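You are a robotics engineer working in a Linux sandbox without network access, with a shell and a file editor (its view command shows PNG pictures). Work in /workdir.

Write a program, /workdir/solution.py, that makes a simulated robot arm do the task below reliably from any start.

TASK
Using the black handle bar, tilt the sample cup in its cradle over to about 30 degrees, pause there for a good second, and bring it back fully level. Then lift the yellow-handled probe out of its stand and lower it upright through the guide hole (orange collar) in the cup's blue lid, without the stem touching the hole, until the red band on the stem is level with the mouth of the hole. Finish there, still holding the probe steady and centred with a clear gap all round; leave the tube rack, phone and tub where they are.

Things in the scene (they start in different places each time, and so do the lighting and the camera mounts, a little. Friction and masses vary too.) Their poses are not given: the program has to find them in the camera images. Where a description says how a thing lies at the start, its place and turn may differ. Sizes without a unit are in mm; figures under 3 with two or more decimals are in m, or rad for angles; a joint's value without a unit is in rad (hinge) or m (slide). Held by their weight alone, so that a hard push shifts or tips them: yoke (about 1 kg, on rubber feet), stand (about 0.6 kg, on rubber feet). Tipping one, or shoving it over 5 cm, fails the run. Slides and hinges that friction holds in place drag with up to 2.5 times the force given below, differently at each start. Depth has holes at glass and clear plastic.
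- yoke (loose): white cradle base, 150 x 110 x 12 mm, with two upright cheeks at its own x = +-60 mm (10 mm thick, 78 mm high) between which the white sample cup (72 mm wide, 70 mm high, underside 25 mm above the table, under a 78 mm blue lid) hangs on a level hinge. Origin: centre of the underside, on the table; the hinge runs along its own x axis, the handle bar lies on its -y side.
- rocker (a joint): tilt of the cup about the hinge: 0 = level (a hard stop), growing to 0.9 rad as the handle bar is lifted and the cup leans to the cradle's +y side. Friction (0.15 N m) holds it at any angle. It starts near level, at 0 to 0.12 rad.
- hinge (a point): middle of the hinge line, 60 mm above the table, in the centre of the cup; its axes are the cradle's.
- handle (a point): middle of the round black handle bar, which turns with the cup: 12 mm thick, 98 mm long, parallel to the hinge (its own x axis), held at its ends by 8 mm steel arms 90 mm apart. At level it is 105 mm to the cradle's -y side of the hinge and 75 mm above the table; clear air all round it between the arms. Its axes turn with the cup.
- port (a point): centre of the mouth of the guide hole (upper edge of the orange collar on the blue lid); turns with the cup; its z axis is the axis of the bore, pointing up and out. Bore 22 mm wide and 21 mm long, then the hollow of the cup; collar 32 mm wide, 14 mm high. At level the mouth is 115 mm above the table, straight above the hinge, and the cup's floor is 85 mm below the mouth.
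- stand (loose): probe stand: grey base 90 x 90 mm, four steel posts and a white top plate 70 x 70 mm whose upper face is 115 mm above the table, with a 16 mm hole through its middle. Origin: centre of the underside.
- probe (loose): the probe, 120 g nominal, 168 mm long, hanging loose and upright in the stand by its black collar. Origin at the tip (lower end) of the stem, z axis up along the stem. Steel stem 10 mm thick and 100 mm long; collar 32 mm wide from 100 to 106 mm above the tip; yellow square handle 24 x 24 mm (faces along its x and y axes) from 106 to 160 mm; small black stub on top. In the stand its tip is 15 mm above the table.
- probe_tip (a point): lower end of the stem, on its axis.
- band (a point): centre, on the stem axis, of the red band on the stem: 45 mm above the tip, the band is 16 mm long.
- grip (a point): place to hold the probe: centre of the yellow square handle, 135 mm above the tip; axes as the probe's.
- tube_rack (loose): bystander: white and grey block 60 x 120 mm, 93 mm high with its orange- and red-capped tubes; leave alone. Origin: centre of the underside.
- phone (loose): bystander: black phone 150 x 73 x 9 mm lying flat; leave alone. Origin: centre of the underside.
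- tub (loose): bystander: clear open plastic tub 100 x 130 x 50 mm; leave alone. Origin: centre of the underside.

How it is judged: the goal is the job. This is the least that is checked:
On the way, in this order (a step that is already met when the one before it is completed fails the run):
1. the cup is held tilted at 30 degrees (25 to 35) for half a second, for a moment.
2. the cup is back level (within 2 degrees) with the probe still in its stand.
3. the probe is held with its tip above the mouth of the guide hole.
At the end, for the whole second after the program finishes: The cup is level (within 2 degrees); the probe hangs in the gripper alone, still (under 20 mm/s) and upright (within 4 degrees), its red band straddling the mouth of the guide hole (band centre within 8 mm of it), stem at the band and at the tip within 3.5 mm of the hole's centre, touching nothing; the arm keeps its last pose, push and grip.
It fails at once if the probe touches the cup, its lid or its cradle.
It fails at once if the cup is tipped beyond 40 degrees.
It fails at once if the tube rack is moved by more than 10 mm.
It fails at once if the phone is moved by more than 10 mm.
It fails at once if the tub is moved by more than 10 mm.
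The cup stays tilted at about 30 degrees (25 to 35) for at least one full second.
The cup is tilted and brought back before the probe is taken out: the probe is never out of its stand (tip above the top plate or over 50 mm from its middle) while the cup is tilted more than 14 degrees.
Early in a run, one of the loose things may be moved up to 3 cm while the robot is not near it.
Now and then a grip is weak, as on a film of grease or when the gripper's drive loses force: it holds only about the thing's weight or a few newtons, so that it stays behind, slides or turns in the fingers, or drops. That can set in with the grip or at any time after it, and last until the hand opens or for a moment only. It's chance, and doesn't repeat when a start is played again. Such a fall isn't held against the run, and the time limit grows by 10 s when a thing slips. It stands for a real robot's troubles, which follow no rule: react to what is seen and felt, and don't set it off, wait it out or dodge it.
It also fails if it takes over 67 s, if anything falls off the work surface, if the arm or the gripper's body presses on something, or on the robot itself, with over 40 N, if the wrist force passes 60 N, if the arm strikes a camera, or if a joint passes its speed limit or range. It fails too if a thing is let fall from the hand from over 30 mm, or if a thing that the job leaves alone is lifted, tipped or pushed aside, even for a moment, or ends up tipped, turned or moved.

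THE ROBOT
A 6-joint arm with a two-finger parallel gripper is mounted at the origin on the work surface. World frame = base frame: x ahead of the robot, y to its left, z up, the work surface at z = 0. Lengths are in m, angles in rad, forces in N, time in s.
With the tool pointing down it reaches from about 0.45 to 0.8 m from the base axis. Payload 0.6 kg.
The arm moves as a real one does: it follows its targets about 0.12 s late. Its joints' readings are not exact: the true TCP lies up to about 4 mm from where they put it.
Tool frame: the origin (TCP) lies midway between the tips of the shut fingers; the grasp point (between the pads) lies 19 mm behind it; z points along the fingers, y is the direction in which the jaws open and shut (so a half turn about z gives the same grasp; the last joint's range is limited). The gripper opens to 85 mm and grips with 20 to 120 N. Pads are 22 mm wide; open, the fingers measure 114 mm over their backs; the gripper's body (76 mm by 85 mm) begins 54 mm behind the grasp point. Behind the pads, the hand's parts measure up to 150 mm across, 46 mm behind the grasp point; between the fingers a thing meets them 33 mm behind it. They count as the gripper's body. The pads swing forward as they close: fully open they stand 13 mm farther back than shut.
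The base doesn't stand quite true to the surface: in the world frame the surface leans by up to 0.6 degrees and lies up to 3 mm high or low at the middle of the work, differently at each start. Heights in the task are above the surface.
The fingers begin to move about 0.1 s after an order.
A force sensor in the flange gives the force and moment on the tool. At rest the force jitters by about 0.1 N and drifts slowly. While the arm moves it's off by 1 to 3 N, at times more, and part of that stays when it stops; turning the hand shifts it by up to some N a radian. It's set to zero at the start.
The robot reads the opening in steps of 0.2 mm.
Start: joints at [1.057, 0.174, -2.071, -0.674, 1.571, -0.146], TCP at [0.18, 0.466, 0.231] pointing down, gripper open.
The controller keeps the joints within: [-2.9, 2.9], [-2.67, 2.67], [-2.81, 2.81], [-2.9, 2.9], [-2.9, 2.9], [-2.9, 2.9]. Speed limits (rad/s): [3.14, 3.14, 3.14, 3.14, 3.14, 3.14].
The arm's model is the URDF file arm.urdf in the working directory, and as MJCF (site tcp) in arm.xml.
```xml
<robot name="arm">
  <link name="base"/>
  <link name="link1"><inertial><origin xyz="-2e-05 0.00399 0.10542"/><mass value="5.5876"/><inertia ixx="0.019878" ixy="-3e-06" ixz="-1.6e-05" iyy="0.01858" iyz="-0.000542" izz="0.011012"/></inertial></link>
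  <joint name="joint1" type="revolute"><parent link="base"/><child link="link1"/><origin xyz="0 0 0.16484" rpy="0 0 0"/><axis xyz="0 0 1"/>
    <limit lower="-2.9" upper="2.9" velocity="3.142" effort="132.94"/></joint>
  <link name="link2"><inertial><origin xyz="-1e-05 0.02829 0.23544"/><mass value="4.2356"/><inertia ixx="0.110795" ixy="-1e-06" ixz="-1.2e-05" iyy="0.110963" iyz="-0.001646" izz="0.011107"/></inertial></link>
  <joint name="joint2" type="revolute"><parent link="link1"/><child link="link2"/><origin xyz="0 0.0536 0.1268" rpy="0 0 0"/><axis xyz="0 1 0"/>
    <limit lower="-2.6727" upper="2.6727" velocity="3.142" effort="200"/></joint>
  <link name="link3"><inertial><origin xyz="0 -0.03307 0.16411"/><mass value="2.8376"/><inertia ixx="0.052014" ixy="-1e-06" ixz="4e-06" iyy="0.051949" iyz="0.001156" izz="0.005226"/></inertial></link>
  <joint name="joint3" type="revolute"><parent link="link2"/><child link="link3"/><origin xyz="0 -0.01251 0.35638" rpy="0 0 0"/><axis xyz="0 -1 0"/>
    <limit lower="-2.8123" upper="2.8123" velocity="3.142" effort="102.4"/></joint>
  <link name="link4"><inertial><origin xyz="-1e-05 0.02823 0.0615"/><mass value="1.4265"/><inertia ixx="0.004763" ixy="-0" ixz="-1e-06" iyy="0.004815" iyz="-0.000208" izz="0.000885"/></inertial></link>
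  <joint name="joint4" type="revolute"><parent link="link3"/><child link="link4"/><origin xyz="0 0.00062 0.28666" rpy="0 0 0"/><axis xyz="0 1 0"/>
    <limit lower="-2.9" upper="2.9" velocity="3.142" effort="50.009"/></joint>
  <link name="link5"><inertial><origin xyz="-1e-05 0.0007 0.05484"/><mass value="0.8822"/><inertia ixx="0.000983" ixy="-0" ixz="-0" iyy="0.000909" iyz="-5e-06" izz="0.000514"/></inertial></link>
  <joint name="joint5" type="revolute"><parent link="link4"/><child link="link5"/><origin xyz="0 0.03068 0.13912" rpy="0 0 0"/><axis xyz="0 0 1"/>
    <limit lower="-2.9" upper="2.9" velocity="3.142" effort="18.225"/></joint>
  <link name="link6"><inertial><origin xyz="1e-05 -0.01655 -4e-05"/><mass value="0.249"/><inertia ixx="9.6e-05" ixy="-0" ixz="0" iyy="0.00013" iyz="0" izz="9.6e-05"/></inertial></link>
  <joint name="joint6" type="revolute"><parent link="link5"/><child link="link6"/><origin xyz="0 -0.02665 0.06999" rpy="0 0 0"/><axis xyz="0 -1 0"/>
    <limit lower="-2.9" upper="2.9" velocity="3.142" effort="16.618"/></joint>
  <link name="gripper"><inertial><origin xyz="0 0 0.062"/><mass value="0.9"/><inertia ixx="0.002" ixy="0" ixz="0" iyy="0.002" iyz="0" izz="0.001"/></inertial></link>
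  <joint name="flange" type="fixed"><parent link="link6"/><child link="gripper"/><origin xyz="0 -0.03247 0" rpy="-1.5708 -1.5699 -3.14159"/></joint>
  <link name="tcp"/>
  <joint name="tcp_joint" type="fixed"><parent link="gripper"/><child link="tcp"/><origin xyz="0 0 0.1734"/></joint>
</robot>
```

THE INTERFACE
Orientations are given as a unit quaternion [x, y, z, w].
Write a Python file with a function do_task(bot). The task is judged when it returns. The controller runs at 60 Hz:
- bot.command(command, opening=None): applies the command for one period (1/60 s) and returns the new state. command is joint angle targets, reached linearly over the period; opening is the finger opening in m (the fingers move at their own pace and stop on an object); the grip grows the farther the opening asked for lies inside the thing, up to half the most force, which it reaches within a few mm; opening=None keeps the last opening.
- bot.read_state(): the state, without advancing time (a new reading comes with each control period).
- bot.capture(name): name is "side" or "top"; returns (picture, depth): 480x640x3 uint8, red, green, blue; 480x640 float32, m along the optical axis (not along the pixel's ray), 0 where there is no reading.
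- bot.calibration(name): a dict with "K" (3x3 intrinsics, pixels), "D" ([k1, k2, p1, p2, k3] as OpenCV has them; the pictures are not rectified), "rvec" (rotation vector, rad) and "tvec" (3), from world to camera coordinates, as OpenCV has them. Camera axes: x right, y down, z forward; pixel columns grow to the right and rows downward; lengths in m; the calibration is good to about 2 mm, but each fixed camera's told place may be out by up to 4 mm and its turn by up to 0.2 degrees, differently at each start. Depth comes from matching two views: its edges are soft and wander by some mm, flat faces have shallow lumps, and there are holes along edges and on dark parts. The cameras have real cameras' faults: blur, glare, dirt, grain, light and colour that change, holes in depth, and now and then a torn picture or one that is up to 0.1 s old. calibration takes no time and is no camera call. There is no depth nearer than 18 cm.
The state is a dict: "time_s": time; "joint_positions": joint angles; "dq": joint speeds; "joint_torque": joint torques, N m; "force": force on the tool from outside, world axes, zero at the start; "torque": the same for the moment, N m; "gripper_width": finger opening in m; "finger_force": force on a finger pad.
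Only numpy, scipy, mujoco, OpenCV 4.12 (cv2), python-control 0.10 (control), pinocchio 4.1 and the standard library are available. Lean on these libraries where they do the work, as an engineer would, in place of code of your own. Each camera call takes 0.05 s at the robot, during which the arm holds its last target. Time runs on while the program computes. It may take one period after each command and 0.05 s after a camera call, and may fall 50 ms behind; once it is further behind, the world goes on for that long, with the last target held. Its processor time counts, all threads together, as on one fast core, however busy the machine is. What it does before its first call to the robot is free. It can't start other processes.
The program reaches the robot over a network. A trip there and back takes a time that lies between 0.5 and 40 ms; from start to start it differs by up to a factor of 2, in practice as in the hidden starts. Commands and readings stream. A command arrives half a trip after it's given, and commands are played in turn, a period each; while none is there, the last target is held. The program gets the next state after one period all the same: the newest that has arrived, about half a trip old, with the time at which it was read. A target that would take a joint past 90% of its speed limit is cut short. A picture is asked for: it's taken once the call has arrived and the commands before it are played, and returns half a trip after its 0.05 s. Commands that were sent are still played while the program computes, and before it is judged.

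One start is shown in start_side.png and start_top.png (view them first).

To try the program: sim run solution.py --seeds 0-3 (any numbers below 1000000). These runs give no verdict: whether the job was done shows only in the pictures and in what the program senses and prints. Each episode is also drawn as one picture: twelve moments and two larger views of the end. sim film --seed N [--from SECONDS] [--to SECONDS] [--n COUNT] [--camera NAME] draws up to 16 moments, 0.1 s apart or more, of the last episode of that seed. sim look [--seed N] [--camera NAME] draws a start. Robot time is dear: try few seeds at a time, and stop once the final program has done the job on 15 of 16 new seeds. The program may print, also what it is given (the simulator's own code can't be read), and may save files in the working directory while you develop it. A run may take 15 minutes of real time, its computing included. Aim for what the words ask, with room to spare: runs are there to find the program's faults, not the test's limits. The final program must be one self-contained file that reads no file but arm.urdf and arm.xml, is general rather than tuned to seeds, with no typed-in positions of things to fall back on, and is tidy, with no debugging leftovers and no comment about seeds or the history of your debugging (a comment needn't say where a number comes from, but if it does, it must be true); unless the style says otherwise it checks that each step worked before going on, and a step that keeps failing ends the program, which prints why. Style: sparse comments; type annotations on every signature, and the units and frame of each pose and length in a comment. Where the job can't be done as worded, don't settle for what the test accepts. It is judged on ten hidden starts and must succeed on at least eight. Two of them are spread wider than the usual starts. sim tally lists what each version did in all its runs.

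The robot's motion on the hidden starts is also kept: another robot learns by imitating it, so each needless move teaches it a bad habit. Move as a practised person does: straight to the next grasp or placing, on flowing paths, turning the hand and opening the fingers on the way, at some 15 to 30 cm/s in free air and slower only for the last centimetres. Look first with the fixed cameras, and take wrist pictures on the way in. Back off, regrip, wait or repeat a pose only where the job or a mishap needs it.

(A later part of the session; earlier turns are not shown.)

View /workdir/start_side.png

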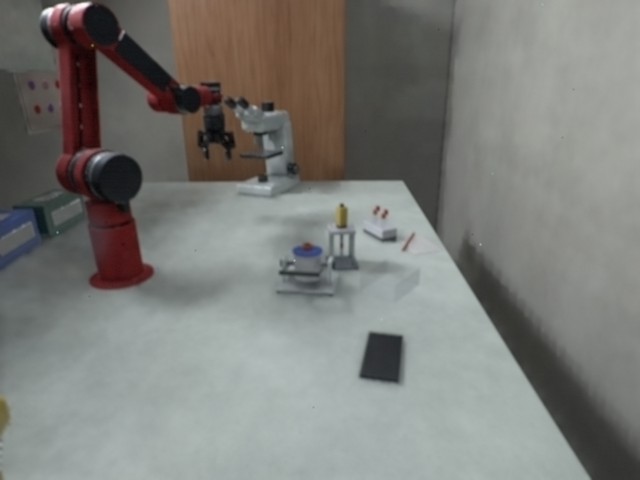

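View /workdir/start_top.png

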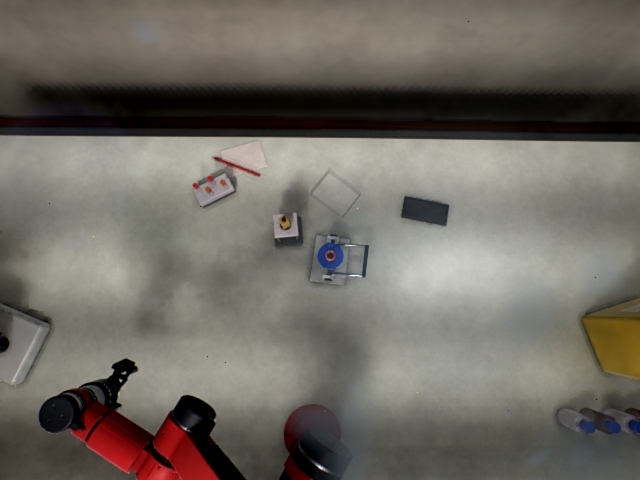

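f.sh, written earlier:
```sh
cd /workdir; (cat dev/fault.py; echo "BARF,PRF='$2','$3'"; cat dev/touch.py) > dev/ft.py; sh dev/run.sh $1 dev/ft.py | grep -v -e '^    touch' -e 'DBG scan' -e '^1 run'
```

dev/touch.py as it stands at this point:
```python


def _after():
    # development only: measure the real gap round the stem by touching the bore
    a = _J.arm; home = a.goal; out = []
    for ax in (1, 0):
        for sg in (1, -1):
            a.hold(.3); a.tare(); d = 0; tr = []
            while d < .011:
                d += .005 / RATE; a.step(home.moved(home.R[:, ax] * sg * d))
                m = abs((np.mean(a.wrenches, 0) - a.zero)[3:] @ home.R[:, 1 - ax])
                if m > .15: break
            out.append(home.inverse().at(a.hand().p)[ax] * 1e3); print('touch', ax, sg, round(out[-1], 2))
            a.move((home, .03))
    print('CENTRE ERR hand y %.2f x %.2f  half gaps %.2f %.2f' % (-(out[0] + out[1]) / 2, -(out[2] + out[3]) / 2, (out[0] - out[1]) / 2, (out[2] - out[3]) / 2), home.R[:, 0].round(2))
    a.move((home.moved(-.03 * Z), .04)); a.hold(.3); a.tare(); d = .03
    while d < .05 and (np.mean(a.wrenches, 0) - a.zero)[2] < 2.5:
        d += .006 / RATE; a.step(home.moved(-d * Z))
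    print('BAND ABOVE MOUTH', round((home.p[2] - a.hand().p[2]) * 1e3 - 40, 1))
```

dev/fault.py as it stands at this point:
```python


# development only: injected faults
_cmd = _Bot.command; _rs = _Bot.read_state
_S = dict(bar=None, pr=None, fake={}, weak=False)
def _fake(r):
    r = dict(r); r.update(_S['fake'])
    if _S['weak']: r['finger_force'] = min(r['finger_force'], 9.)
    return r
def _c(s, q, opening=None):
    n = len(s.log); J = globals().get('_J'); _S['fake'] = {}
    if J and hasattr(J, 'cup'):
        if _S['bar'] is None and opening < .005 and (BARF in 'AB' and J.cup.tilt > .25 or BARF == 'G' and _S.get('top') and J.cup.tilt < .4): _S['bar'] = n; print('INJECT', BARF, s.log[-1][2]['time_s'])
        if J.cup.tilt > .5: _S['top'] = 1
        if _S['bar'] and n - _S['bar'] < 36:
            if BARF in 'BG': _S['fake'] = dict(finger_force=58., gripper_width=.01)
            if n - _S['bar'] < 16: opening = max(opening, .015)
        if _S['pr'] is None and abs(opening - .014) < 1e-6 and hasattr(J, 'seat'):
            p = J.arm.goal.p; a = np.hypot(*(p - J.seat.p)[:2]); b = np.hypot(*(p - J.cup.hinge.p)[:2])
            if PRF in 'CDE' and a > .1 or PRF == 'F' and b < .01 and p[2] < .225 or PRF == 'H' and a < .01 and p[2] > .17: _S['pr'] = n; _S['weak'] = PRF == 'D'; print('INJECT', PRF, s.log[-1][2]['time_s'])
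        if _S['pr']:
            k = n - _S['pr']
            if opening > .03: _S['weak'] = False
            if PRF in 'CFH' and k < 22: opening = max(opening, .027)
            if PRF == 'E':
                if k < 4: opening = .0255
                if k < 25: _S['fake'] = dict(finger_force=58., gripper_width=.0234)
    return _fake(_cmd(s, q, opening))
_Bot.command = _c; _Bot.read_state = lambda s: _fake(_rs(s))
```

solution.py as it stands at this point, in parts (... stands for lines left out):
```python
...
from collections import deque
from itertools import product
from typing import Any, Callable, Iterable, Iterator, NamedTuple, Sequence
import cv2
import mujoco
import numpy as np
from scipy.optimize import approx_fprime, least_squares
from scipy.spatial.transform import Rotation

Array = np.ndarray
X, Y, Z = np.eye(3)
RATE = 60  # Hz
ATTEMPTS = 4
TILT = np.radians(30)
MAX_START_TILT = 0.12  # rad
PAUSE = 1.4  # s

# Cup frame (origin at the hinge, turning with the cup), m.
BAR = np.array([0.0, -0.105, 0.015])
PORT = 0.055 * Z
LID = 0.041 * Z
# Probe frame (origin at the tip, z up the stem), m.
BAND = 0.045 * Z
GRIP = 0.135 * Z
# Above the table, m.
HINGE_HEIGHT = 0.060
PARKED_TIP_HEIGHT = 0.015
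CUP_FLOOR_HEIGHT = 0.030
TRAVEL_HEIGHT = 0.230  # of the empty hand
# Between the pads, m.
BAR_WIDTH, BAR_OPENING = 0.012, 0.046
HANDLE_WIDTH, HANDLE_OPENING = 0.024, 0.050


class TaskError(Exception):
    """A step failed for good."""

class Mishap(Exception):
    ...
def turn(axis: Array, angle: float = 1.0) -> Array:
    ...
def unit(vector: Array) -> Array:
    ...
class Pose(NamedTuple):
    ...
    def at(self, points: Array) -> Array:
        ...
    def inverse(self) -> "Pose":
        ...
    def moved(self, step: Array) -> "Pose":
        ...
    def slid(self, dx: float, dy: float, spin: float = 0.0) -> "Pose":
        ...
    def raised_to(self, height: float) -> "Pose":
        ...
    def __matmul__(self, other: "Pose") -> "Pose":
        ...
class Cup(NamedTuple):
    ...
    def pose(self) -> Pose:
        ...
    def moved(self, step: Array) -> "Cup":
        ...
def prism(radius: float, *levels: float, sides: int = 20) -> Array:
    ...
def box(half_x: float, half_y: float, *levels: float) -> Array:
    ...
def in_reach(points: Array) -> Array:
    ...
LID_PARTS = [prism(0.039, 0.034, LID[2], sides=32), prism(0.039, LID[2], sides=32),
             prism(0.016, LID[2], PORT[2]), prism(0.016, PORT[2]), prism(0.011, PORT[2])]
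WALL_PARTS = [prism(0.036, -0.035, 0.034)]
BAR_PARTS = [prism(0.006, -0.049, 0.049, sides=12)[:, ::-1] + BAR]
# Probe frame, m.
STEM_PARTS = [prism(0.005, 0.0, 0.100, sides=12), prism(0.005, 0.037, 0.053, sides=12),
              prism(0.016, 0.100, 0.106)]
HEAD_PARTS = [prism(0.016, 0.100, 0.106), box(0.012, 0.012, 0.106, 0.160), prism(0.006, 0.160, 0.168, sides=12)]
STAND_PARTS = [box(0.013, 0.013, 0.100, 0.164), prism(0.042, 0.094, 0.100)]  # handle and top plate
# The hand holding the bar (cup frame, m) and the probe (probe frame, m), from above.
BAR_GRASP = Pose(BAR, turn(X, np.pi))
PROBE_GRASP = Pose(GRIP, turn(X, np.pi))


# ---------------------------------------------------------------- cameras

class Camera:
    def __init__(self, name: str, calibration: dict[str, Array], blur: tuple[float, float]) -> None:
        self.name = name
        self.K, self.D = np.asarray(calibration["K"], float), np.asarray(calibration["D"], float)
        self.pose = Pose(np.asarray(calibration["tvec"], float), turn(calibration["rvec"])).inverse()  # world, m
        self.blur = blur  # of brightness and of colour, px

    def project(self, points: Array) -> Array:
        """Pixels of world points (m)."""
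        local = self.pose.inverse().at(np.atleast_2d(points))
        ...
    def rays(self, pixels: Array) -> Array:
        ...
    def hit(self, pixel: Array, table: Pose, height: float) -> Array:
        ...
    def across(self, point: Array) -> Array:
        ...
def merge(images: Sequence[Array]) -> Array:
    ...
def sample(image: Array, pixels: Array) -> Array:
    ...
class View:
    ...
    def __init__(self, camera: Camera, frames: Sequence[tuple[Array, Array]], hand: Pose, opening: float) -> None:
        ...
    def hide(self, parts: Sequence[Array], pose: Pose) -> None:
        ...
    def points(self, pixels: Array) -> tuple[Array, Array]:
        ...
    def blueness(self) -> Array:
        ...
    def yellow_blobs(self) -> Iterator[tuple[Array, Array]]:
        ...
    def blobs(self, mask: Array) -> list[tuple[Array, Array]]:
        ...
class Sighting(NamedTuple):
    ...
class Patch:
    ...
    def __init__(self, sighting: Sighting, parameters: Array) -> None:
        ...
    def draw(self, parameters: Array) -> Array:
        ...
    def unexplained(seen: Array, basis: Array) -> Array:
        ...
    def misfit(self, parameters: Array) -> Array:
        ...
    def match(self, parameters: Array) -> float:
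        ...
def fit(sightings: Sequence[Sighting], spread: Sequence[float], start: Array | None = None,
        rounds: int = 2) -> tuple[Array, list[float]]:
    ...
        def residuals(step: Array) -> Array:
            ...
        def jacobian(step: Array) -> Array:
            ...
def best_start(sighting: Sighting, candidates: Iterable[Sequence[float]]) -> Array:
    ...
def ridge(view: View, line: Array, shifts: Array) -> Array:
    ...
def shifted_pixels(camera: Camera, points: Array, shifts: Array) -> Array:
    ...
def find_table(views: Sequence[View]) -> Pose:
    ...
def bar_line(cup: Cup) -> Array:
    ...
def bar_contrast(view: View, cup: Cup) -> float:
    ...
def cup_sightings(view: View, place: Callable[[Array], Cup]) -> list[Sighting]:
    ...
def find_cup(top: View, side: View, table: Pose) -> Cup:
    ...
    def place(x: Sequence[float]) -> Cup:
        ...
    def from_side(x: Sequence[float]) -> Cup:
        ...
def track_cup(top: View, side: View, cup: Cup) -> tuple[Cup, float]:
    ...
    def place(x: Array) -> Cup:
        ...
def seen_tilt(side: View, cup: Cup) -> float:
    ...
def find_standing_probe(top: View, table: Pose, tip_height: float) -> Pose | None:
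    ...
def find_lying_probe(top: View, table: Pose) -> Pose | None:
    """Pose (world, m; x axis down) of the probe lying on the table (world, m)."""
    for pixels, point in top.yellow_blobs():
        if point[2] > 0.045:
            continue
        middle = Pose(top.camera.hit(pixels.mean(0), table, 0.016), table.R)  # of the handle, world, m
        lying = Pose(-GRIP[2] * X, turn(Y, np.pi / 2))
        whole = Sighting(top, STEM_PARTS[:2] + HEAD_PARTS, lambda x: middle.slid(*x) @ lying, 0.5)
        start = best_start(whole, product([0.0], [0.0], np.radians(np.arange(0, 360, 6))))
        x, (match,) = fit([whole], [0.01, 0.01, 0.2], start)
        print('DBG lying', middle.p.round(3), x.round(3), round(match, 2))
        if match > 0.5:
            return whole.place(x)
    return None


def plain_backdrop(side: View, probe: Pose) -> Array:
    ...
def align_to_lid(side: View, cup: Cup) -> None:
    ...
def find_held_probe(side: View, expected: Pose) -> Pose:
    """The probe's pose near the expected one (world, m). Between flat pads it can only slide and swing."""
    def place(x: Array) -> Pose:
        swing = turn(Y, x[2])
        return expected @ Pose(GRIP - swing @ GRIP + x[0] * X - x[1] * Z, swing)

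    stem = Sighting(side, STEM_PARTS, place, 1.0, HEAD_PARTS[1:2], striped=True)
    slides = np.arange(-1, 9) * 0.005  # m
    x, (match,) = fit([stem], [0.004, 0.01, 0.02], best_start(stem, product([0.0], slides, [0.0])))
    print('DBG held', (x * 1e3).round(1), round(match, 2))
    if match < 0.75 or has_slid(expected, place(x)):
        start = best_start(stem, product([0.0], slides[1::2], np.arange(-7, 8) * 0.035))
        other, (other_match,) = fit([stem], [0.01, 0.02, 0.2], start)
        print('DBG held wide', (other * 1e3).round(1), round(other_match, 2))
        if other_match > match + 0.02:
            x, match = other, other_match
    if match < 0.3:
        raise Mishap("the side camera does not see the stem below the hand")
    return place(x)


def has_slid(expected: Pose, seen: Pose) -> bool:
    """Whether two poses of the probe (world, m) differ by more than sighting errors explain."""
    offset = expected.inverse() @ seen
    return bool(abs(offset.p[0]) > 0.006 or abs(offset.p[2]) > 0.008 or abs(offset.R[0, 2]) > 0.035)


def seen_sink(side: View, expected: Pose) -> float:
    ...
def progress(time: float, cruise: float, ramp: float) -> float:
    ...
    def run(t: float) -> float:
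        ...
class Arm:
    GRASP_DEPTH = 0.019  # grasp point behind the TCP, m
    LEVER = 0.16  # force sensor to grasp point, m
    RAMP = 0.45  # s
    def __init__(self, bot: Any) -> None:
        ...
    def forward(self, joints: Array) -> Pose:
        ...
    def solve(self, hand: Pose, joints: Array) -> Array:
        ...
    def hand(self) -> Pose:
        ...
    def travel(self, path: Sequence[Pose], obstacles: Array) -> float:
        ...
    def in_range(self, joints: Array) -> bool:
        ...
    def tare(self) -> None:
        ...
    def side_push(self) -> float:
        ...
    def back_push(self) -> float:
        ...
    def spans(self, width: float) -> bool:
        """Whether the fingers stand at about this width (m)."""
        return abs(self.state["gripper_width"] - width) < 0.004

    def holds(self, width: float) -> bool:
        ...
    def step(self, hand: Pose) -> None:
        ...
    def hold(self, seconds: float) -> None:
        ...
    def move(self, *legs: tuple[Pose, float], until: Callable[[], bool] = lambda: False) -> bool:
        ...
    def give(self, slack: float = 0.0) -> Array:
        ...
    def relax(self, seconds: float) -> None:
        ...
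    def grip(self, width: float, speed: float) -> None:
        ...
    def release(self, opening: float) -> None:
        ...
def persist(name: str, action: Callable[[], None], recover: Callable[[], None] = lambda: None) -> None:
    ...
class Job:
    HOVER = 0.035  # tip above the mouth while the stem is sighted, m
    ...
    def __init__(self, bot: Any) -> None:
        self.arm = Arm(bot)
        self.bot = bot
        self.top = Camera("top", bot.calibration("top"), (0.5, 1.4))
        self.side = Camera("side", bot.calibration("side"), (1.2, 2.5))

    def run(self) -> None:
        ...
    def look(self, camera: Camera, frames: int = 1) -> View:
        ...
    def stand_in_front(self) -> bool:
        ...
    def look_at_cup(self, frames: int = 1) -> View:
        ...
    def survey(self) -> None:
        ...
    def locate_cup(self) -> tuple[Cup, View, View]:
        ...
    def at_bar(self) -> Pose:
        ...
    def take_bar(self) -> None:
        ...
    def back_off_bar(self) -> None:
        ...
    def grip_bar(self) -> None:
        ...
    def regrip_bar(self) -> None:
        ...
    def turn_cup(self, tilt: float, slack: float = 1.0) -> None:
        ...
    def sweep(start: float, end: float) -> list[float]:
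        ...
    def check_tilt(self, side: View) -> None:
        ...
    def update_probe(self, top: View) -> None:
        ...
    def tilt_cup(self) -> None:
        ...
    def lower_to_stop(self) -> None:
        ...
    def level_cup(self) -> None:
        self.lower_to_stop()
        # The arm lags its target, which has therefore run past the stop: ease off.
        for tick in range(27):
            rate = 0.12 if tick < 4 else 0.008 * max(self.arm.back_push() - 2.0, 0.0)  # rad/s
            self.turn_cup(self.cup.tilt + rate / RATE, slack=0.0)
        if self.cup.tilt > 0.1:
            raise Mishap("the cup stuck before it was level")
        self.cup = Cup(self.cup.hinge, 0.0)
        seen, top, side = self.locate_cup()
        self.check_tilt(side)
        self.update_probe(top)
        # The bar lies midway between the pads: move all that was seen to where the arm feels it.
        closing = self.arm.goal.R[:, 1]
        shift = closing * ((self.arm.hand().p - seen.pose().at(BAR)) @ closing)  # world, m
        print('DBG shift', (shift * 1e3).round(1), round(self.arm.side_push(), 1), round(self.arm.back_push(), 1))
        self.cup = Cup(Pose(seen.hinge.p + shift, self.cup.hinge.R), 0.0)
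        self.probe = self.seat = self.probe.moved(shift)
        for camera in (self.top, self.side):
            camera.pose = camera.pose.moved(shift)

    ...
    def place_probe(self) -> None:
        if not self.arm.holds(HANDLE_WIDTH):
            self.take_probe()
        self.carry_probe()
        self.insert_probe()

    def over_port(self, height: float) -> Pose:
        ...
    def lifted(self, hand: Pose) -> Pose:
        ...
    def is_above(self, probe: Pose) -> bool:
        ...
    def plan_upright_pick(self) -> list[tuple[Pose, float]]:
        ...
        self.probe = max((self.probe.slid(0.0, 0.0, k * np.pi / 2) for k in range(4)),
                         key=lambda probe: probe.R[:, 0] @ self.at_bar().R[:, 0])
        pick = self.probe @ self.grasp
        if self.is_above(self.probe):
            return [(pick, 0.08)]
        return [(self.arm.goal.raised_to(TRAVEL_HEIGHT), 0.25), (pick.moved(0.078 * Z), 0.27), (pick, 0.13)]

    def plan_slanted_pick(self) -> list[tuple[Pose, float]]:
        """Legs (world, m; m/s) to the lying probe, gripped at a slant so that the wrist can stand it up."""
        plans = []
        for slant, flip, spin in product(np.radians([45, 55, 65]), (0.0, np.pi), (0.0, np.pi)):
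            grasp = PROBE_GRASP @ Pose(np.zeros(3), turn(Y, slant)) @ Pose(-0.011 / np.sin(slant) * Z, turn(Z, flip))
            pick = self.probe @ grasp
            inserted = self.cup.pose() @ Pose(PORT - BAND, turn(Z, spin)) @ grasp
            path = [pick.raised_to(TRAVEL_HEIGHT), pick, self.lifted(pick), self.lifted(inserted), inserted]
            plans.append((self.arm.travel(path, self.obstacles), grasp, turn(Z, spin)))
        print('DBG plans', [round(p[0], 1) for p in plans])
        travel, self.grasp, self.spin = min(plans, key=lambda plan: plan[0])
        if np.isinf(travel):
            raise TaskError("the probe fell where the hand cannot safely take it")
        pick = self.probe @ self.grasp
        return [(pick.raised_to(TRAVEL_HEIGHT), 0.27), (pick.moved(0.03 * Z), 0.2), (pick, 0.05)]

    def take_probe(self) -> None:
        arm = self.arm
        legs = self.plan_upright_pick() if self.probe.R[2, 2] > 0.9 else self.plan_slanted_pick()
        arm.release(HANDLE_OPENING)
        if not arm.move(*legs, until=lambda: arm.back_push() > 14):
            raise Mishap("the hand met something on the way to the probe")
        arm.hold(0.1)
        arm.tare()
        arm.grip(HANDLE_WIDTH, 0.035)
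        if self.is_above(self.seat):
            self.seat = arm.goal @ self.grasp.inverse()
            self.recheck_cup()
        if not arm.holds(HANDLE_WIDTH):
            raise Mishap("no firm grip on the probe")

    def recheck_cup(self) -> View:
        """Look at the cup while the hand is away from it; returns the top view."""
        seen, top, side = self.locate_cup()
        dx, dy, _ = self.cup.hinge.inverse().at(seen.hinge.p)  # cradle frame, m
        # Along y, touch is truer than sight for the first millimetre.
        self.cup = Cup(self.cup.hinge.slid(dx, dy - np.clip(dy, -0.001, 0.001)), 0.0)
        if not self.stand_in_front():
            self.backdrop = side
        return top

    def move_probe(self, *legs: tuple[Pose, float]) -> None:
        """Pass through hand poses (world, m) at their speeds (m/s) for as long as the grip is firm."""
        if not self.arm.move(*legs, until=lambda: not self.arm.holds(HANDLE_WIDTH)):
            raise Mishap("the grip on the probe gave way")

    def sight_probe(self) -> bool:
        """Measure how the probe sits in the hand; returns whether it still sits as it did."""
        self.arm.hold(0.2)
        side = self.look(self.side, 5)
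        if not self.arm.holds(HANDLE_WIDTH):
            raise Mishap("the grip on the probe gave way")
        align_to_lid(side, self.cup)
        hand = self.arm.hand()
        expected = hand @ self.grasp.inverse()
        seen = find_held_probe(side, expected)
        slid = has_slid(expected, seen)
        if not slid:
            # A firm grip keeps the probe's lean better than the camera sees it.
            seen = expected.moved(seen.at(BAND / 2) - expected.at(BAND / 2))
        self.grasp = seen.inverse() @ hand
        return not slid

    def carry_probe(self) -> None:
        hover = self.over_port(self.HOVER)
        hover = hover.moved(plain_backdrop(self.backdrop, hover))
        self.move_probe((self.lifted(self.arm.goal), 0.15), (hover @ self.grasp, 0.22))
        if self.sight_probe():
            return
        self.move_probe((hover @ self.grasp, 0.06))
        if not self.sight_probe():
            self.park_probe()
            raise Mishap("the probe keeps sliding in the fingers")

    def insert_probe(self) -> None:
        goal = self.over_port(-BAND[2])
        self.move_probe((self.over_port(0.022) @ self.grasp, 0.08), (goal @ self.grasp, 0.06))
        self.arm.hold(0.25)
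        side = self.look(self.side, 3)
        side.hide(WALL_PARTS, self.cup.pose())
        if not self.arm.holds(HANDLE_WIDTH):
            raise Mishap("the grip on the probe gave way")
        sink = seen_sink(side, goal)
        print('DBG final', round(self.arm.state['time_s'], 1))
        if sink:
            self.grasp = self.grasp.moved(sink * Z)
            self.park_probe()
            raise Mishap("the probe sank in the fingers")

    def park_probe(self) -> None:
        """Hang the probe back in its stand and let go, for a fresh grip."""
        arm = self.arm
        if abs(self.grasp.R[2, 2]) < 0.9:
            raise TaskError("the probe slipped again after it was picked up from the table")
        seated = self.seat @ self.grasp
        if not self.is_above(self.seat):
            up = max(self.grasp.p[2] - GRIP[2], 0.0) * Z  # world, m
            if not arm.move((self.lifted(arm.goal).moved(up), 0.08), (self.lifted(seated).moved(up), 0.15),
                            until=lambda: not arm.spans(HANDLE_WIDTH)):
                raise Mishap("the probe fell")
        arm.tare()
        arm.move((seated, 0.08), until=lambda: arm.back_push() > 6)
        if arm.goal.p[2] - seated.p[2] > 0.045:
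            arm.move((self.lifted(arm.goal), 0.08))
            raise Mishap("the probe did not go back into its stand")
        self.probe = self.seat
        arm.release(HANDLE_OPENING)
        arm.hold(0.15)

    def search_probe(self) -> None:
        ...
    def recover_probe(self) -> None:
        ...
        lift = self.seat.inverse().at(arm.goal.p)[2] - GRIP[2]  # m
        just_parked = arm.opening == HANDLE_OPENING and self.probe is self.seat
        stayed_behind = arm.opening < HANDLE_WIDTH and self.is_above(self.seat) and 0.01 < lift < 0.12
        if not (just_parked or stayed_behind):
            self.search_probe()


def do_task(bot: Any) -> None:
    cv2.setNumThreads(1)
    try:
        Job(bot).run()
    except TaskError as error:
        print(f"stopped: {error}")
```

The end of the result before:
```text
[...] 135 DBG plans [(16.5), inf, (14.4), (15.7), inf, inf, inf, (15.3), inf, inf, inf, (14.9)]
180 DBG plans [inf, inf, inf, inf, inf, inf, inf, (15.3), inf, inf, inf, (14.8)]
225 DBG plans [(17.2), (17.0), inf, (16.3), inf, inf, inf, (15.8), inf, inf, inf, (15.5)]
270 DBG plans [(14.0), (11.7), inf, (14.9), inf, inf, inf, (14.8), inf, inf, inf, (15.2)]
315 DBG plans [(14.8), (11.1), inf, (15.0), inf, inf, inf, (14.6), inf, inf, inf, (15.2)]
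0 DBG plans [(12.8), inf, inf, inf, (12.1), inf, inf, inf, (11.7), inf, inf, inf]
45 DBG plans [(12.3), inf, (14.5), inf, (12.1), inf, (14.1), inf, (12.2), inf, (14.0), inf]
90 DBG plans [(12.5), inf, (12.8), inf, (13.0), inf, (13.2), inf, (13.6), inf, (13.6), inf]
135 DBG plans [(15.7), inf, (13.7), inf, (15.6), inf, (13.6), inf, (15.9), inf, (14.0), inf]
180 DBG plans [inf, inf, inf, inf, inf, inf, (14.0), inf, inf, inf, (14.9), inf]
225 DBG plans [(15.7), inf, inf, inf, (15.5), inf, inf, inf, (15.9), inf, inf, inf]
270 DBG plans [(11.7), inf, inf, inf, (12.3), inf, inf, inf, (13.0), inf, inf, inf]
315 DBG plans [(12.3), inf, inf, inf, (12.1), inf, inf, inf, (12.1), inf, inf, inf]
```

```bash
cd /workdir; cat > dev/e5.py <<'E'
exec(open('dev/ed.py').read())
span("        slid = has_slid(expected, seen)","    def carry_probe",'''        self.grasp = seen.inverse() @ hand
        return not has_slid(expected, seen)

''')
rep('''below the hand")
    return place(x)''','''below the hand")
    # Blur shortens the stem and clutter feigns a slight lean, so neither is believed in full.
    x[1] = max(x[1], x[1] / 2) if x[1] > -0.008 else x[1]
    if abs(x[2]) < LEAST_SWING:
        return expected.moved(place(x).at(BAND / 2) - expected.at(BAND / 2))
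    return place(x)''')
rep("abs(offset.R[0, 2]) > 0.035","abs(offset.R[0, 2]) > LEAST_SWING")
rep("PAUSE = 1.4  # s\n","PAUSE = 1.4  # s\nLEAST_SWING = 0.035  # of the probe in the fingers that the side camera can be sure of, rad\n")
open('solution.py','w').write(s)
E
python dev/e5.py; sed -i 's/a > .1 or/a > .06 or/' dev/fault.py; sh dev/f.sh 8 - C; sh dev/f.sh 9 - C; sh dev/f.sh 12 - F; sh dev/f.sh 13 - H
```

```text
seed 8: ran (41.5 s, 0.97 s of it while the program computed)
  peaks (forces smoothed over 0.04 s; joint_speed as a share of its limit): {'wrist_N': 8.58, 'joint_speed': 0.31}
  printed:
    DBG probe [ 0.4429 -0.2285  0.016 ] 39.0 0.79
    DBG cup [0.455 0.199 0.06 ] yaw 13.0 tilt 0.019 [-0.002  -0.0028] [0.96 0.93 0.95 0.7 ]
    DBG track [15.3  2.3 -0.1] [ 0.0005 -0.0012] [0.96 0.   0.   0.69]
    DBG grip 7.6 -0.0036000000000000008 [ 0.  -4.2  0. ] -3.0 0.00992 58
    DBG seen tilt 0.524 0.51 [0.2  0.23 0.24 0.24 0.21 0.18 0.13] 0.242
    DBG probe [ 0.4418 -0.2288  0.016 ] 38.0 0.8
    DBG stop -0.013 6.3 3.1
    DBG track [ 1.  -3.6  0. ] [ 0.0001 -0.0007] [0.87 0.   0.   0.61]
    DBG seen tilt 0.0 0.0 [0.21 0.18 0.14 0.09] 0.206
    DBG probe [ 0.4417 -0.2288  0.016 ] 39.0 0.79
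    DBG shift [-0.9  4.  -0. ] -0.2 2.2
    DBG grip 17.4 None [-0.  -0.1  0. ] -1.1 0.023360000000000002 59
    DBG track [-0.1  0.4 -0. ] [-0.      0.0004] [0.96 0.92 0.98 0.82]
    DBG clutter 0.002 0.0
    INJECT C 19.0167
    placing the probe: the grip on the probe gave way
    placing the probe: the probe fell
    DBG track [-0.1  0.4 -0. ] [0.     0.0004] [0.97 0.93 0.98 0.75]
    DBG probe [ 0.4292 -0.207   0.016 ] 20.0 0.26
    DBG lying [0.439 0.007 0.017] [-0.     0.003  1.487] 0.92
    DBG plans [inf, inf, inf, inf, inf, inf, inf, inf, inf, inf, inf, inf]
    stopped: the probe fell where the hand cannot safely take it
    CENTRE ERR hand y -0.01 x 0.00  half gaps 10.55 10.54 [ 0.99 -0.1  -0.  ]
    BAND ABOVE MOUTH 9.4
    WEAK [19.6333 19.8167] 0.0
seed 8 drawn, picture: /workdir/pics/film_29_8.png
seed 9: ran (54.55 s, 1.13 s of it while the program computed)
  peaks (forces smoothed over 0.04 s; joint_speed as a share of its limit): {'wrist_N': 6.42, 'joint_speed': 0.5}
  printed:
    DBG probe [0.5056 0.1928 0.015 ] 42.0 0.77
    DBG cup [ 0.593 -0.227  0.06 ] yaw 13.0 tilt 0.101 [-0.0074 -0.0017] [0.97 0.64 0.98 0.63]
    DBG track [18.1  7.6 -0.1] [-0.0016  0.0003] [0.96 0.   0.   0.68]
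    DBG grip 7.8 -0.0010400000000000001 [-0.  -1.4 -0. ] -0.9 0.00992 58
    DBG seen tilt 0.524 0.52 [0.18 0.25 0.3  0.31 0.28 0.21 0.13] 0.313
    DBG probe [0.5019 0.1927 0.015 ] 43.0 0.77
    DBG stop -0.008 4.0 1.5
    DBG track [ 1.  -1.6 -0. ] [0.0007 0.0012] [0.96 0.   0.   0.68]
    DBG seen tilt 0.0 0.0 [0.29 0.25 0.19 0.12] 0.289
    DBG probe [0.502  0.1927 0.015 ] 43.0 0.76
    DBG shift [-0.4  1.5 -0. ] 0.7 1.3
    DBG grip 18.1 None [ 0.  -0.1  0. ] -0.3 0.023360000000000002 59
    DBG track [-0.3  0.4  0. ] [-0.0002  0.0005] [0.97 0.57 0.98 0.66]
    DBG clutter 0.0 0.0
    INJECT C 19.725
    placing the probe: the grip on the probe gave way
    placing the probe: the probe fell
    DBG track [-0.2  0.4  0. ] [-0.0002  0.0004] [0.97 0.56 0.98 0.65]
    DBG lying [ 0.593 -0.093  0.016] [ 2.000e-03 -1.000e-03  5.464e+00] 0.79
    DBG plans [inf, inf, inf, inf, np.float64(14.5), inf, inf, inf, np.float64(13.7), inf, inf, inf]
    DBG grip 28.1 None [0.  0.1 0. ] 0.3 0.02256 60
    DBG clutter 0.0 0.0
    DBG lid [ 0.4 -0.4] 0.97
    DBG held [ 4.4 -4.8 -6.5] 0.75
    DBG sink [ 0.71  0.54  0.38  0.28 -0.22 -0.76 -2.12 -2.04 -1.41 -0.06]
    DBG final 34.9
    CENTRE ERR hand y -0.00 x 0.01  half gaps 10.55 10.55 [0.42 0.1  0.9 ]
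    BAND ABOVE MOUTH 9.4
    WEAK [20.3417 20.525 ] 0.0
seed 9 drawn, picture: /workdir/pics/film_30_9.png
seed 12: ran (52.43 s, 1.5 s of it while the program computed)
  peaks (forces smoothed over 0.04 s; joint_speed as a share of its limit): {'wrist_N': 7.52, 'joint_speed': 0.43}
  printed:
    DBG probe [0.5205 0.2763 0.0139] -53.0 0.86
    DBG cup [ 0.401 -0.13   0.059] yaw 345.0 tilt 0.037 [-0.0059  0.0018] [0.97 0.93 0.99 0.79]
    DBG track [-13.2   8.9  -0.1] [-0.     -0.0008] [0.89 0.   0.99 0.74]
    DBG grip 7.7 None [ 0.  -0.5  0. ] -2.3 0.01008 58
    DBG seen tilt 0.524 0.51 [0.3  0.38 0.43 0.43 0.36 0.28 0.18] 0.433
    DBG probe [0.5176 0.2757 0.0139] 35.0 0.86
    DBG stop -0.01 4.1 1.5
    DBG track [-0.5 -1.5  0. ] [-0.0001  0.0014] [0.93 0.   0.98 0.86]
    DBG seen tilt 0.0 0.0 [0.34 0.25 0.13 0.01] 0.345
    DBG probe [0.5176 0.2757 0.0139] 36.0 0.86
    DBG shift [ 0.1  0.5 -0. ] -0.4 -0.8
    DBG grip 18.1 None [-0.   0.1  0. ] 1.0 0.023360000000000002 59
    DBG track [0.4 0.3 0. ] [0.0003 0.0004] [0.97 0.93 0.98 0.8 ]
    placing the probe: no firm grip on the probe
    DBG grip 21.0 None [ 0.   0.1 -0. ] 1.0 0.023360000000000002 59
    DBG track [ 0.1  0.3 -0. ] [-0.      0.0003] [0.97 0.93 0.99 0.8 ]
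    DBG clutter 0.0 0.0
    DBG lid [-0.2 -2.2] 0.98
    DBG held [-2.9 -1.  -0.5] 0.91
    INJECT F 26.175
    placing the probe: the grip on the probe gave way
    placing the probe: the probe fell
    DBG track [ 0.1  0.4 -0. ] [-0.      0.0004] [0.67 0.92 0.97 0.71]
    DBG track [ 0.1  0.4 -0. ] [-0.      0.0004] [0.68 0.92 0.97 0.7 ]
    DBG probe [ 0.3746 -0.1213  0.0142] -25.0 0.69
    DBG probe [ 0.3747 -0.1196  0.0292] -25.0 0.7
    DBG grip 32.4 None [ 0.  -0.2 -0. ] -1.0 0.025120000000000003 56
    DBG clutter 0.0225 0.015
    DBG lid [-0.   0.1] 0.98
    DBG held [  1.1  -1.2 -62.6] 0.92
    DBG held wide [  0.8  -1.1 -66.2] 0.92
    DBG lid [-0.1  0.1] 0.98
    DBG held [ -0.2  -0.3 -10. ] 0.91
    DBG sink [0.88 0.76 0.56 0.46 0.29 0.03 0.01 0.14 0.3  0.45]
    DBG final 37.9
    CENTRE ERR hand y -1.62 x -0.71  half gaps 6.45 6.61 [ 0.96 -0.26 -0.06]
    BAND ABOVE MOUTH -0.8
    WEAK [18.3417 26.975 ] 3.5277092257048936
seed 12 drawn, picture: /workdir/pics/film_31_12.png
seed 13: ran (47.85 s, 0.93 s of it while the program computed)
  peaks (forces smoothed over 0.04 s; joint_speed as a share of its limit): {'wrist_N': 36.97, 'joint_speed': 0.28}
  printed:
    DBG probe [0.5443 0.256  0.0167] 46.0 0.69
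    DBG cup [ 0.48  -0.26   0.061] yaw 349.0 tilt 0.056 [-0.0039  0.0007] [0.98 0.88 0.98 0.73]
    DBG track [ -6.4 -26.9  -0. ] [-0.0011  0.0023] [0.97 0.   0.97 0.73]
    DBG grip 7.8 -0.0012800000000000008 [ 0.  -1.9  0. ] -2.0 0.00992 58
    DBG seen tilt 0.524 0.51 [0.31 0.36 0.38 0.36 0.3  0.22 0.12] 0.378
    DBG probe [0.5422 0.2555 0.0167] -40.0 0.7
    DBG stop -0.006 4.1 1.5
    DBG track [-0.2 -2.1 -0. ] [0.0002 0.0008] [0.96 0.   0.97 0.84]
    DBG seen tilt 0.0 0.0 [ 0.22  0.15  0.08 -0.  ] 0.221
    DBG probe [0.5422 0.2559 0.0167] 47.0 0.7
    DBG shift [ 0.3  1.5 -0. ] -1.9 2.7
    DBG grip 18.7 None [-0.   0.1  0. ] 0.7 0.023360000000000002 59
    DBG track [-0.2  0.1  0. ] [-0.0002  0.0001] [0.98 0.87 0.98 0.8 ]
    DBG clutter 0.0 0.0
    INJECT H 19.2333
    placing the probe: the grip on the probe gave way
    placing the probe: the hand met something on the way to the probe
    DBG track [-0.  0.  0.] [-0.  0.] [0.98 0.87 0.98 0.81]
    DBG probe [0.5427 0.2573 0.0167] 47.0 0.68
    DBG grip 26.7 None [0.  0.1 0. ] 0.6 0.023360000000000002 59
    DBG track [-0.  0.  0.] [-0.  0.] [0.98 0.87 0.98 0.8 ]
    DBG clutter 0.0 0.0
    DBG lid [-0.2 -0.4] 0.97
    DBG held [-2.3 -1.8  0. ] 0.98
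    DBG sink [0.97 0.85 0.7  0.63 0.59 0.46 0.44 0.42 0.42 0.41]
    DBG final 33.5
    CENTRE ERR hand y -0.15 x -0.44  half gaps 6.46 6.53 [ 0.98 -0.19 -0.01]
    BAND ABOVE MOUTH -1.2
    WEAK [19.85   20.1167] 5.4996296418523
seed 13 drawn, picture: /workdir/pics/film_32_13.png
```

```bash
cd /workdir; cat > dev/e6.py <<'E'
exec(open('dev/ed.py').read())
span("    def plan_slanted_pick","        arm.release(HANDLE_OPENING)\n        if not arm.move(*legs",'''    def plan_slanted_pick(self) -> list[tuple[Pose, float]]:
        """Legs (world, m; m/s) to the lying probe, gripped at a slant to stand it up; none if there is no room."""
        plans = []
        for slant, flip, spin in product(np.radians([45, 55, 65]), (0.0, np.pi), (0.0, np.pi)):
            grasp = slanted_grasp(slant, flip)
            pick = self.probe @ grasp
            inserted = self.cup.pose() @ Pose(PORT - BAND, turn(Z, spin)) @ grasp
            path = [pick.raised_to(TRAVEL_HEIGHT), pick, self.lifted(pick), self.lifted(inserted), inserted]
            plans.append((self.arm.travel(path, self.obstacles), grasp, turn(Z, spin)))
        print('DBG plans', [round(p[0], 1) for p in plans])
        travel, self.grasp, self.spin = min(plans, key=lambda plan: plan[0])
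        return self.down_to(self.probe @ self.grasp) if np.isfinite(travel) else []

    @staticmethod
    def down_to(hand: Pose) -> list[tuple[Pose, float]]:
        """Legs (world, m; m/s) over and down to a hand pose (world, m) near the table."""
        return [(hand.raised_to(TRAVEL_HEIGHT), 0.27), (hand.moved(0.03 * Z), 0.22), (hand, 0.05)]

    def shift_into_open(self) -> None:
        """Take the lying probe from straight above and lay it where there is room, tip towards the base."""
        arm, plans = self.arm, []
        handle = self.probe.at(GRIP)  # world, m
        for bearing in np.arctan2(handle[1], handle[0]) + np.linspace(-1.0, 1.0, 11):
            spot = Pose(np.zeros(3), turn(Z, bearing)) @ LYING.moved(INNER_REACH * X + handle[2] * Z)
            length = spot.at(np.outer(np.linspace(0.0, 0.25, 6), Z))  # of probe and slanted hand, world, m
            if np.linalg.norm((length[:, None] - self.obstacles)[..., :2], axis=2).min() < 0.09:
                continue
            for grasp in (slanted_grasp(np.pi / 2, flip) for flip in (0.0, np.pi)):
                pick, place = self.probe @ grasp, spot @ grasp
                path = [pick.raised_to(TRAVEL_HEIGHT), pick, pick.raised_to(TRAVEL_HEIGHT),
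                        place.raised_to(TRAVEL_HEIGHT), place]
                plans.append((arm.travel(path, self.obstacles), pick, place, spot))
        plans = [plan for plan in plans if np.isfinite(plan[0])]
        if not plans:
            raise TaskError("the probe fell where the hand cannot safely take it")
        _, pick, place, self.probe = min(plans, key=lambda plan: plan[0])
        self.grip_probe(self.down_to(pick))
        self.move_probe((arm.goal.raised_to(TRAVEL_HEIGHT), 0.22), *self.down_to(place.moved(0.003 * Z)))
        arm.release(HANDLE_OPENING)
        arm.move((arm.goal.moved(0.08 * Z), 0.2))

    def take_probe(self) -> None:
        legs = self.plan_upright_pick() if self.probe.R[2, 2] > 0.9 else self.plan_slanted_pick()
        if not legs:
            self.shift_into_open()
            legs = self.plan_slanted_pick()
        if not legs:
            raise TaskError("the wrist cannot stand the fallen probe up")
        self.grip_probe(legs)
        if self.is_above(self.seat):
            self.seat = self.arm.goal @ self.grasp.inverse()
            self.recheck_cup()
        self.check_probe_grip()

    def grip_probe(self, legs: Sequence[tuple[Pose, float]]) -> None:
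        """Open the fingers, follow the legs (world, m; m/s) and close on the probe's handle."""
        arm = self.arm
        self.in_stand = False
''')
span("        if self.is_above(self.seat):\n            self.seat = arm.goal","    def recheck_cup",'''        self.check_probe_grip()

    def check_probe_grip(self) -> None:
        if not self.arm.holds(HANDLE_WIDTH):
            raise Mishap("no firm grip on the probe")

''')
s=s.replace('''        if not self.arm.holds(HANDLE_WIDTH):
            raise Mishap("the grip on the probe gave way")
''','''        self.check_probe_grip()
''')
rep('''            raise Mishap("the grip on the probe gave way")''','''            lift = self.seat.inverse().at(self.arm.goal.p)[2] - GRIP[2]  # m
            self.in_stand = self.is_above(self.seat) and lift < 0.12
            raise Mishap("the grip on the probe gave way")''')
rep("        arm.move((seated, 0.08), until=lambda: arm.back_push() > 6)\n        if arm.goal","""        arm.move((seated, 0.07), until=landed_or_fell)
        if arm.opening < HANDLE_WIDTH and arm.goal""")
rep('''for a fresh grip."""
        arm = self.arm
''','''for a fresh grip."""
        arm = self.arm

        def landed_or_fell() -> bool:
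            if not arm.spans(HANDLE_WIDTH):
                arm.opening = HANDLE_OPENING  # at once, or the shut fingers come down on the handle
            return arm.back_push() > 6 or arm.opening > HANDLE_WIDTH

''')
rep('''        self.probe = self.seat
        arm.release(HANDLE_OPENING)
        arm.hold(0.15)''','''        self.probe, self.in_stand = self.seat, True
        arm.release(HANDLE_OPENING)
        arm.hold(0.15)
        arm.tare()''')
span("            self.park_probe()\n            return\n","def do_task",'''            self.park_probe()
        elif not self.in_stand:
            self.search_probe()


''')
rep("(1.2, 2.5))\n","(1.2, 2.5))\n        self.in_stand = False  # whether a probe that has left the fingers is known to be in its stand\n")
rep("        lying = Pose(-GRIP[2] * X, turn(Y, np.pi / 2))\n","")
rep("@ lying, 0.5","@ LYING, 0.5")
rep("PROBE_GRASP = Pose(GRIP, turn(X, np.pi))\n",'''PROBE_GRASP = Pose(GRIP, turn(X, np.pi))
# The lying probe in a level frame at the middle of its handle, m.
LYING = Pose(-GRIP[2] * X, turn(Y, np.pi / 2))


def slanted_grasp(slant: float, flip: float) -> Pose:
    """The hand (probe frame, m) with its fingertips on the handle, at slant to the stem, spun by flip (rad)."""
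    return PROBE_GRASP @ Pose(np.zeros(3), turn(Y, slant)) @ Pose(-0.011 / np.sin(slant) * Z, turn(Z, flip))
''')
rep("ATTEMPTS = 4\n","ATTEMPTS = 5\nINNER_REACH = 0.46  # from the base axis, m\n")
rep("- width) < 0.004","- width) < 0.003")
rep("BAR_WIDTH, BAR_OPENING","BAR_WIDTH, BAR_OPENING")
rep('''        return abs(self.state["gripper_width"] - width) < 0.003''','''        return -0.004 < self.state["gripper_width"] - width < 0.0025''')
open('solution.py','w').write(s)
t=open('dev/touch.py').read()
t=t.replace("home.R[:, ax] * sg","C[:, ax] * sg").replace("abs((np.mean(a.wrenches, 0) - a.zero)[3:] @ home.R[:, 1 - ax])","np.linalg.norm((np.mean(a.wrenches, 0) - a.zero)[3:])").replace("home.inverse().at(a.hand().p)[ax]","(a.hand().p - home.p) @ C[:, ax]").replace("out = []","out = []; C = _J.cup.hinge.R\n    if not a.holds(.024): return")
open('dev/touch.py','w').write(t)
E
python dev/e6.py; sed -i 's/max(opening, .027)/max(opening, .026)/' dev/fault.py; sh dev/f.sh 8 - C; sh dev/f.sh 3 - C;  sh dev/f.sh 13 - H
```

```text
seed 8: stopped at 66.15 s: the arm or the gripper's body pressed on something with over 40 N (66.15 s, 1.93 s of it while the program computed)
  peaks (forces smoothed over 0.04 s; joint_speed as a share of its limit): {'wrist_N': 8.59, 'joint_speed': 0.82}
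  printed:
    DBG probe [ 0.4429 -0.2285  0.016 ] 39.0 0.79
    DBG cup [0.455 0.199 0.06 ] yaw 13.0 tilt 0.019 [-0.002  -0.0028] [0.96 0.93 0.95 0.7 ]
    DBG track [15.3  2.3 -0.1] [ 0.0005 -0.0012] [0.98 0.   0.   0.69]
    DBG grip 7.6 -0.0036000000000000008 [ 0.  -4.2  0. ] -2.8 0.00992 58
    DBG seen tilt 0.524 0.51 [0.2  0.23 0.24 0.24 0.21 0.18 0.13] 0.243
    DBG probe [ 0.4417 -0.2288  0.016 ] 39.0 0.8
    DBG stop -0.013 6.0 2.7
    DBG track [ 0.9 -3.6  0. ] [ 0.     -0.0007] [0.92 0.   0.   0.62]
    DBG seen tilt 0.0 0.0 [0.21 0.18 0.15 0.09] 0.206
    DBG probe [ 0.4418 -0.2288  0.016 ] 40.0 0.8
    DBG shift [-0.9  4.  -0. ] -0.1 2.1
    DBG grip 17.4 None [ 0.  -0.1  0. ] -0.9 0.023360000000000002 59
    DBG track [-0.   0.4 -0. ] [0.0001 0.0004] [0.96 0.92 0.98 0.82]
    DBG clutter 0.002 0.0
    INJECT C 19.0083
    placing the probe: the grip on the probe gave way
    placing the probe: the probe fell
    DBG track [-0.   0.4 -0. ] [0.0001 0.0004] [0.96 0.93 0.98 0.75]
    DBG probe [ 0.4359 -0.2118  0.016 ] 0.0 0.63
    DBG grip 25.0 None [0. 0. 0.] 0.0 0.01408 0
    placing the probe: no firm grip on the probe
    DBG track [-0.1  0.4 -0. ] [-0.      0.0004] [0.97 0.93 0.98 0.77]
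    DBG probe [ 0.4448 -0.2277  0.016 ] 13.0 0.41
    DBG grip 30.7 None [-0. -0.  0.] -0.0 0.01408 0
    placing the probe: no firm grip on the probe
    DBG track [-0.   0.3 -0. ] [0.     0.0003] [0.96 0.93 0.98 0.76]
    DBG probe [ 0.4472 -0.2336  0.016 ] 40.0 0.35
    DBG lying [0.438 0.009 0.017] [-1.00e-03  0.00e+00  1.46e+00] 0.87
    DBG plans [inf, inf, inf, inf, inf, inf, inf, inf, inf, inf, inf, inf]
    DBG grip 38.4 None [-0.  -0.1  0. ] -0.3 0.02256 60
    DBG plans [np.float64(13.8), inf, inf, inf, inf, inf, inf, inf, inf, inf, inf, inf]
    DBG grip 47.8 None [ 0. -0. -0.] -0.2 0.02256 60
    DBG clutter 0.002 0.0
    DBG lid [ 0.6 -1.4] 0.92
    DBG held [ 2.4  2.2 52.1] 0.71
    DBG held wide [ 3.3  2.3 66.9] 0.73
    DBG lid [-0.  0.] 0.92
    DBG held [ 1.4  1.2 27. ] 0.78
    DBG sink [0.72 0.56 0.52 0.59 0.42 0.37 0.38 0.4  0.46 0.5 ]
    DBG final 55.5
    CENTRE ERR hand y -1.46 x 0.34  half gaps 6.48 6.71 [0.65 0.15 0.74]
    WEAK [19.625  30.8917] 0.0
seed 8 drawn, picture: /workdir/pics/film_33_8.png
seed 3: stopped at 36.25 s: the program stopped with an error, or used up its computing time (36.25 s, 1.38 s of it while the program computed)
  peaks (forces smoothed over 0.04 s; joint_speed as a share of its limit): {'wrist_N': 7.48, 'joint_speed': 0.52}
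  printed:
    Traceback (most recent call last):
      File "/workdir/dev/prog.py", line 1167, in do_task
        try: _task(b); _after()
                       ~~~~~~^^
      File "/workdir/dev/prog.py", line 1215, in _after
        d += .005 / RATE; a.step(home.moved(C[:, ax] * sg * d))
                          ~~~~~~^^^^^^^^^^^^^^^^^^^^^^^^^^^^^^^
      File "/workdir/dev/prog.py", line 661, in step
        raise TaskError("the path is beyond the joints' range or speed")
    program.TaskError: the path is beyond the joints' range or speed
    DBG probe [0.4373 0.0633 0.0123] -26.0 0.87
    DBG cup [ 0.571 -0.257  0.059] yaw 4.0 tilt 0.08 [ 0.0006 -0.0051] [0.94 0.92 0.97 0.6 ]
    DBG track [20.8 -8.4  0.2] [-0.0008 -0.0007] [0.93 0.   0.   0.54]
    DBG grip 8.0 -0.004960000000000001 [-0.  -5.1  0. ] -0.5 0.009760000000000001 58
    DBG seen tilt 0.524 0.5 [ 0.37  0.39  0.37  0.29  0.19  0.07 -0.02] 0.391
    DBG probe [0.4376 0.0632 0.0123] -27.0 0.86
    DBG stop 0.007 5.1 1.5
    DBG track [ 0.5 -4.2  0. ] [-0.0028 -0.0013] [0.93 0.   0.   0.63]
    DBG seen tilt 0.0 0.0 [0.31 0.27 0.19 0.1 ] 0.314
    DBG probe [0.4376 0.0633 0.0123] -26.0 0.86
    DBG shift [-0.3  4.4 -0.1] -1.0 4.8
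    DBG grip 17.7 None [-0.   0.1  0. ] 0.7 0.023360000000000002 59
    DBG track [ 0.1 -0.4  0. ] [ 0.0001 -0.0005] [0.95 0.89 0.97 0.64]
    DBG clutter 0.0 0.0
    INJECT C 19.35
    placing the probe: the grip on the probe gave way
    placing the probe: the probe fell
    DBG track [ 0.1 -0.4  0. ] [ 0.0001 -0.0004] [0.95 0.89 0.94 0.64]
    DBG lying [0.709 0.328 0.016] [ 0.001 -0.     0.963] 0.34
    DBG lying [ 0.555 -0.12   0.015] [-1.000e-03  3.000e-03  2.126e+00] 0.8
    DBG plans [inf, inf, inf, inf, np.float64(14.5), inf, np.float64(12.6), inf, np.float64(14.6), inf, np.float64(12.8), inf]
    DBG grip 27.1 None [0. 0. 0.] -0.2 0.02256 60
    DBG clutter 0.0 0.0
    DBG lid [-0.3 -0.4] 0.96
    DBG held [ 2.2  5.4 34.3] 0.39
    DBG held wide [   2.6    6.7 -330.1] 0.69
    DBG lid [-0. -0.] 0.96
    DBG held [ -1.4  -0.7 -67.9] 0.56
    DBG held wide [-7.400e+00  4.000e-01 -4.489e+02] 0.88
    stopped: the path is beyond the joints' range or speed
    WEAK [19.9667 20.15  ] 0.0
seed 3 drawn, picture: /workdir/pics/film_34_3.png
seed 13: ran (43.77 s, 0.88 s of it while the program computed)
  peaks (forces smoothed over 0.04 s; joint_speed as a share of its limit): {'wrist_N': 6.95, 'joint_speed': 0.28}
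  printed:
    DBG probe [0.5443 0.256  0.0167] 46.0 0.69
    DBG cup [ 0.48  -0.26   0.061] yaw 349.0 tilt 0.056 [-0.0039  0.0007] [0.98 0.88 0.98 0.73]
    DBG track [ -6.2 -27.   -0. ] [-0.001   0.0023] [0.97 0.   0.97 0.73]
    DBG grip 7.9 -0.0012800000000000008 [ 0.  -1.9  0. ] -2.1 0.00992 58
    DBG seen tilt 0.524 0.51 [0.31 0.36 0.38 0.36 0.3  0.22 0.13] 0.378
    DBG probe [0.5423 0.2556 0.0167] -41.0 0.71
    DBG stop -0.009 4.0 1.5
    DBG track [-0.3 -2.2 -0. ] [0.0001 0.0008] [0.96 0.   0.97 0.84]
    DBG seen tilt 0.0 0.0 [ 0.21  0.15  0.07 -0.  ] 0.213
    DBG probe [0.5423 0.2556 0.0167] -40.0 0.7
    DBG shift [ 0.3  1.5 -0. ] -1.7 2.5
    DBG grip 18.8 None [-0.   0.1 -0. ] 0.6 0.023520000000000003 58
    DBG track [-0.3  0.1  0. ] [-0.0003  0.    ] [0.97 0.87 0.98 0.81]
    DBG clutter 0.0 0.0
    INJECT H 19.3833
    placing the probe: the grip on the probe gave way
    DBG grip 22.6 None [-0.   0.1  0. ] 0.4 0.023360000000000002 59
    DBG track [ 0.1  0.  -0. ] [0.0001 0.    ] [0.98 0.87 0.98 0.81]
    DBG clutter 0.0 0.0
    DBG lid [-0.3 -0.4] 0.97
    DBG held [-2.6 -1.7 -0. ] 0.98
    DBG sink [0.97 0.84 0.7  0.62 0.58 0.45 0.44 0.42 0.43 0.42]
    DBG final 29.3
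    CENTRE ERR hand y 0.24 x -0.41  half gaps 6.47 6.55 [ 0.98 -0.19 -0.01]
    BAND ABOVE MOUTH -1.2
seed 13 drawn, picture: /workdir/pics/film_35_13.png
```

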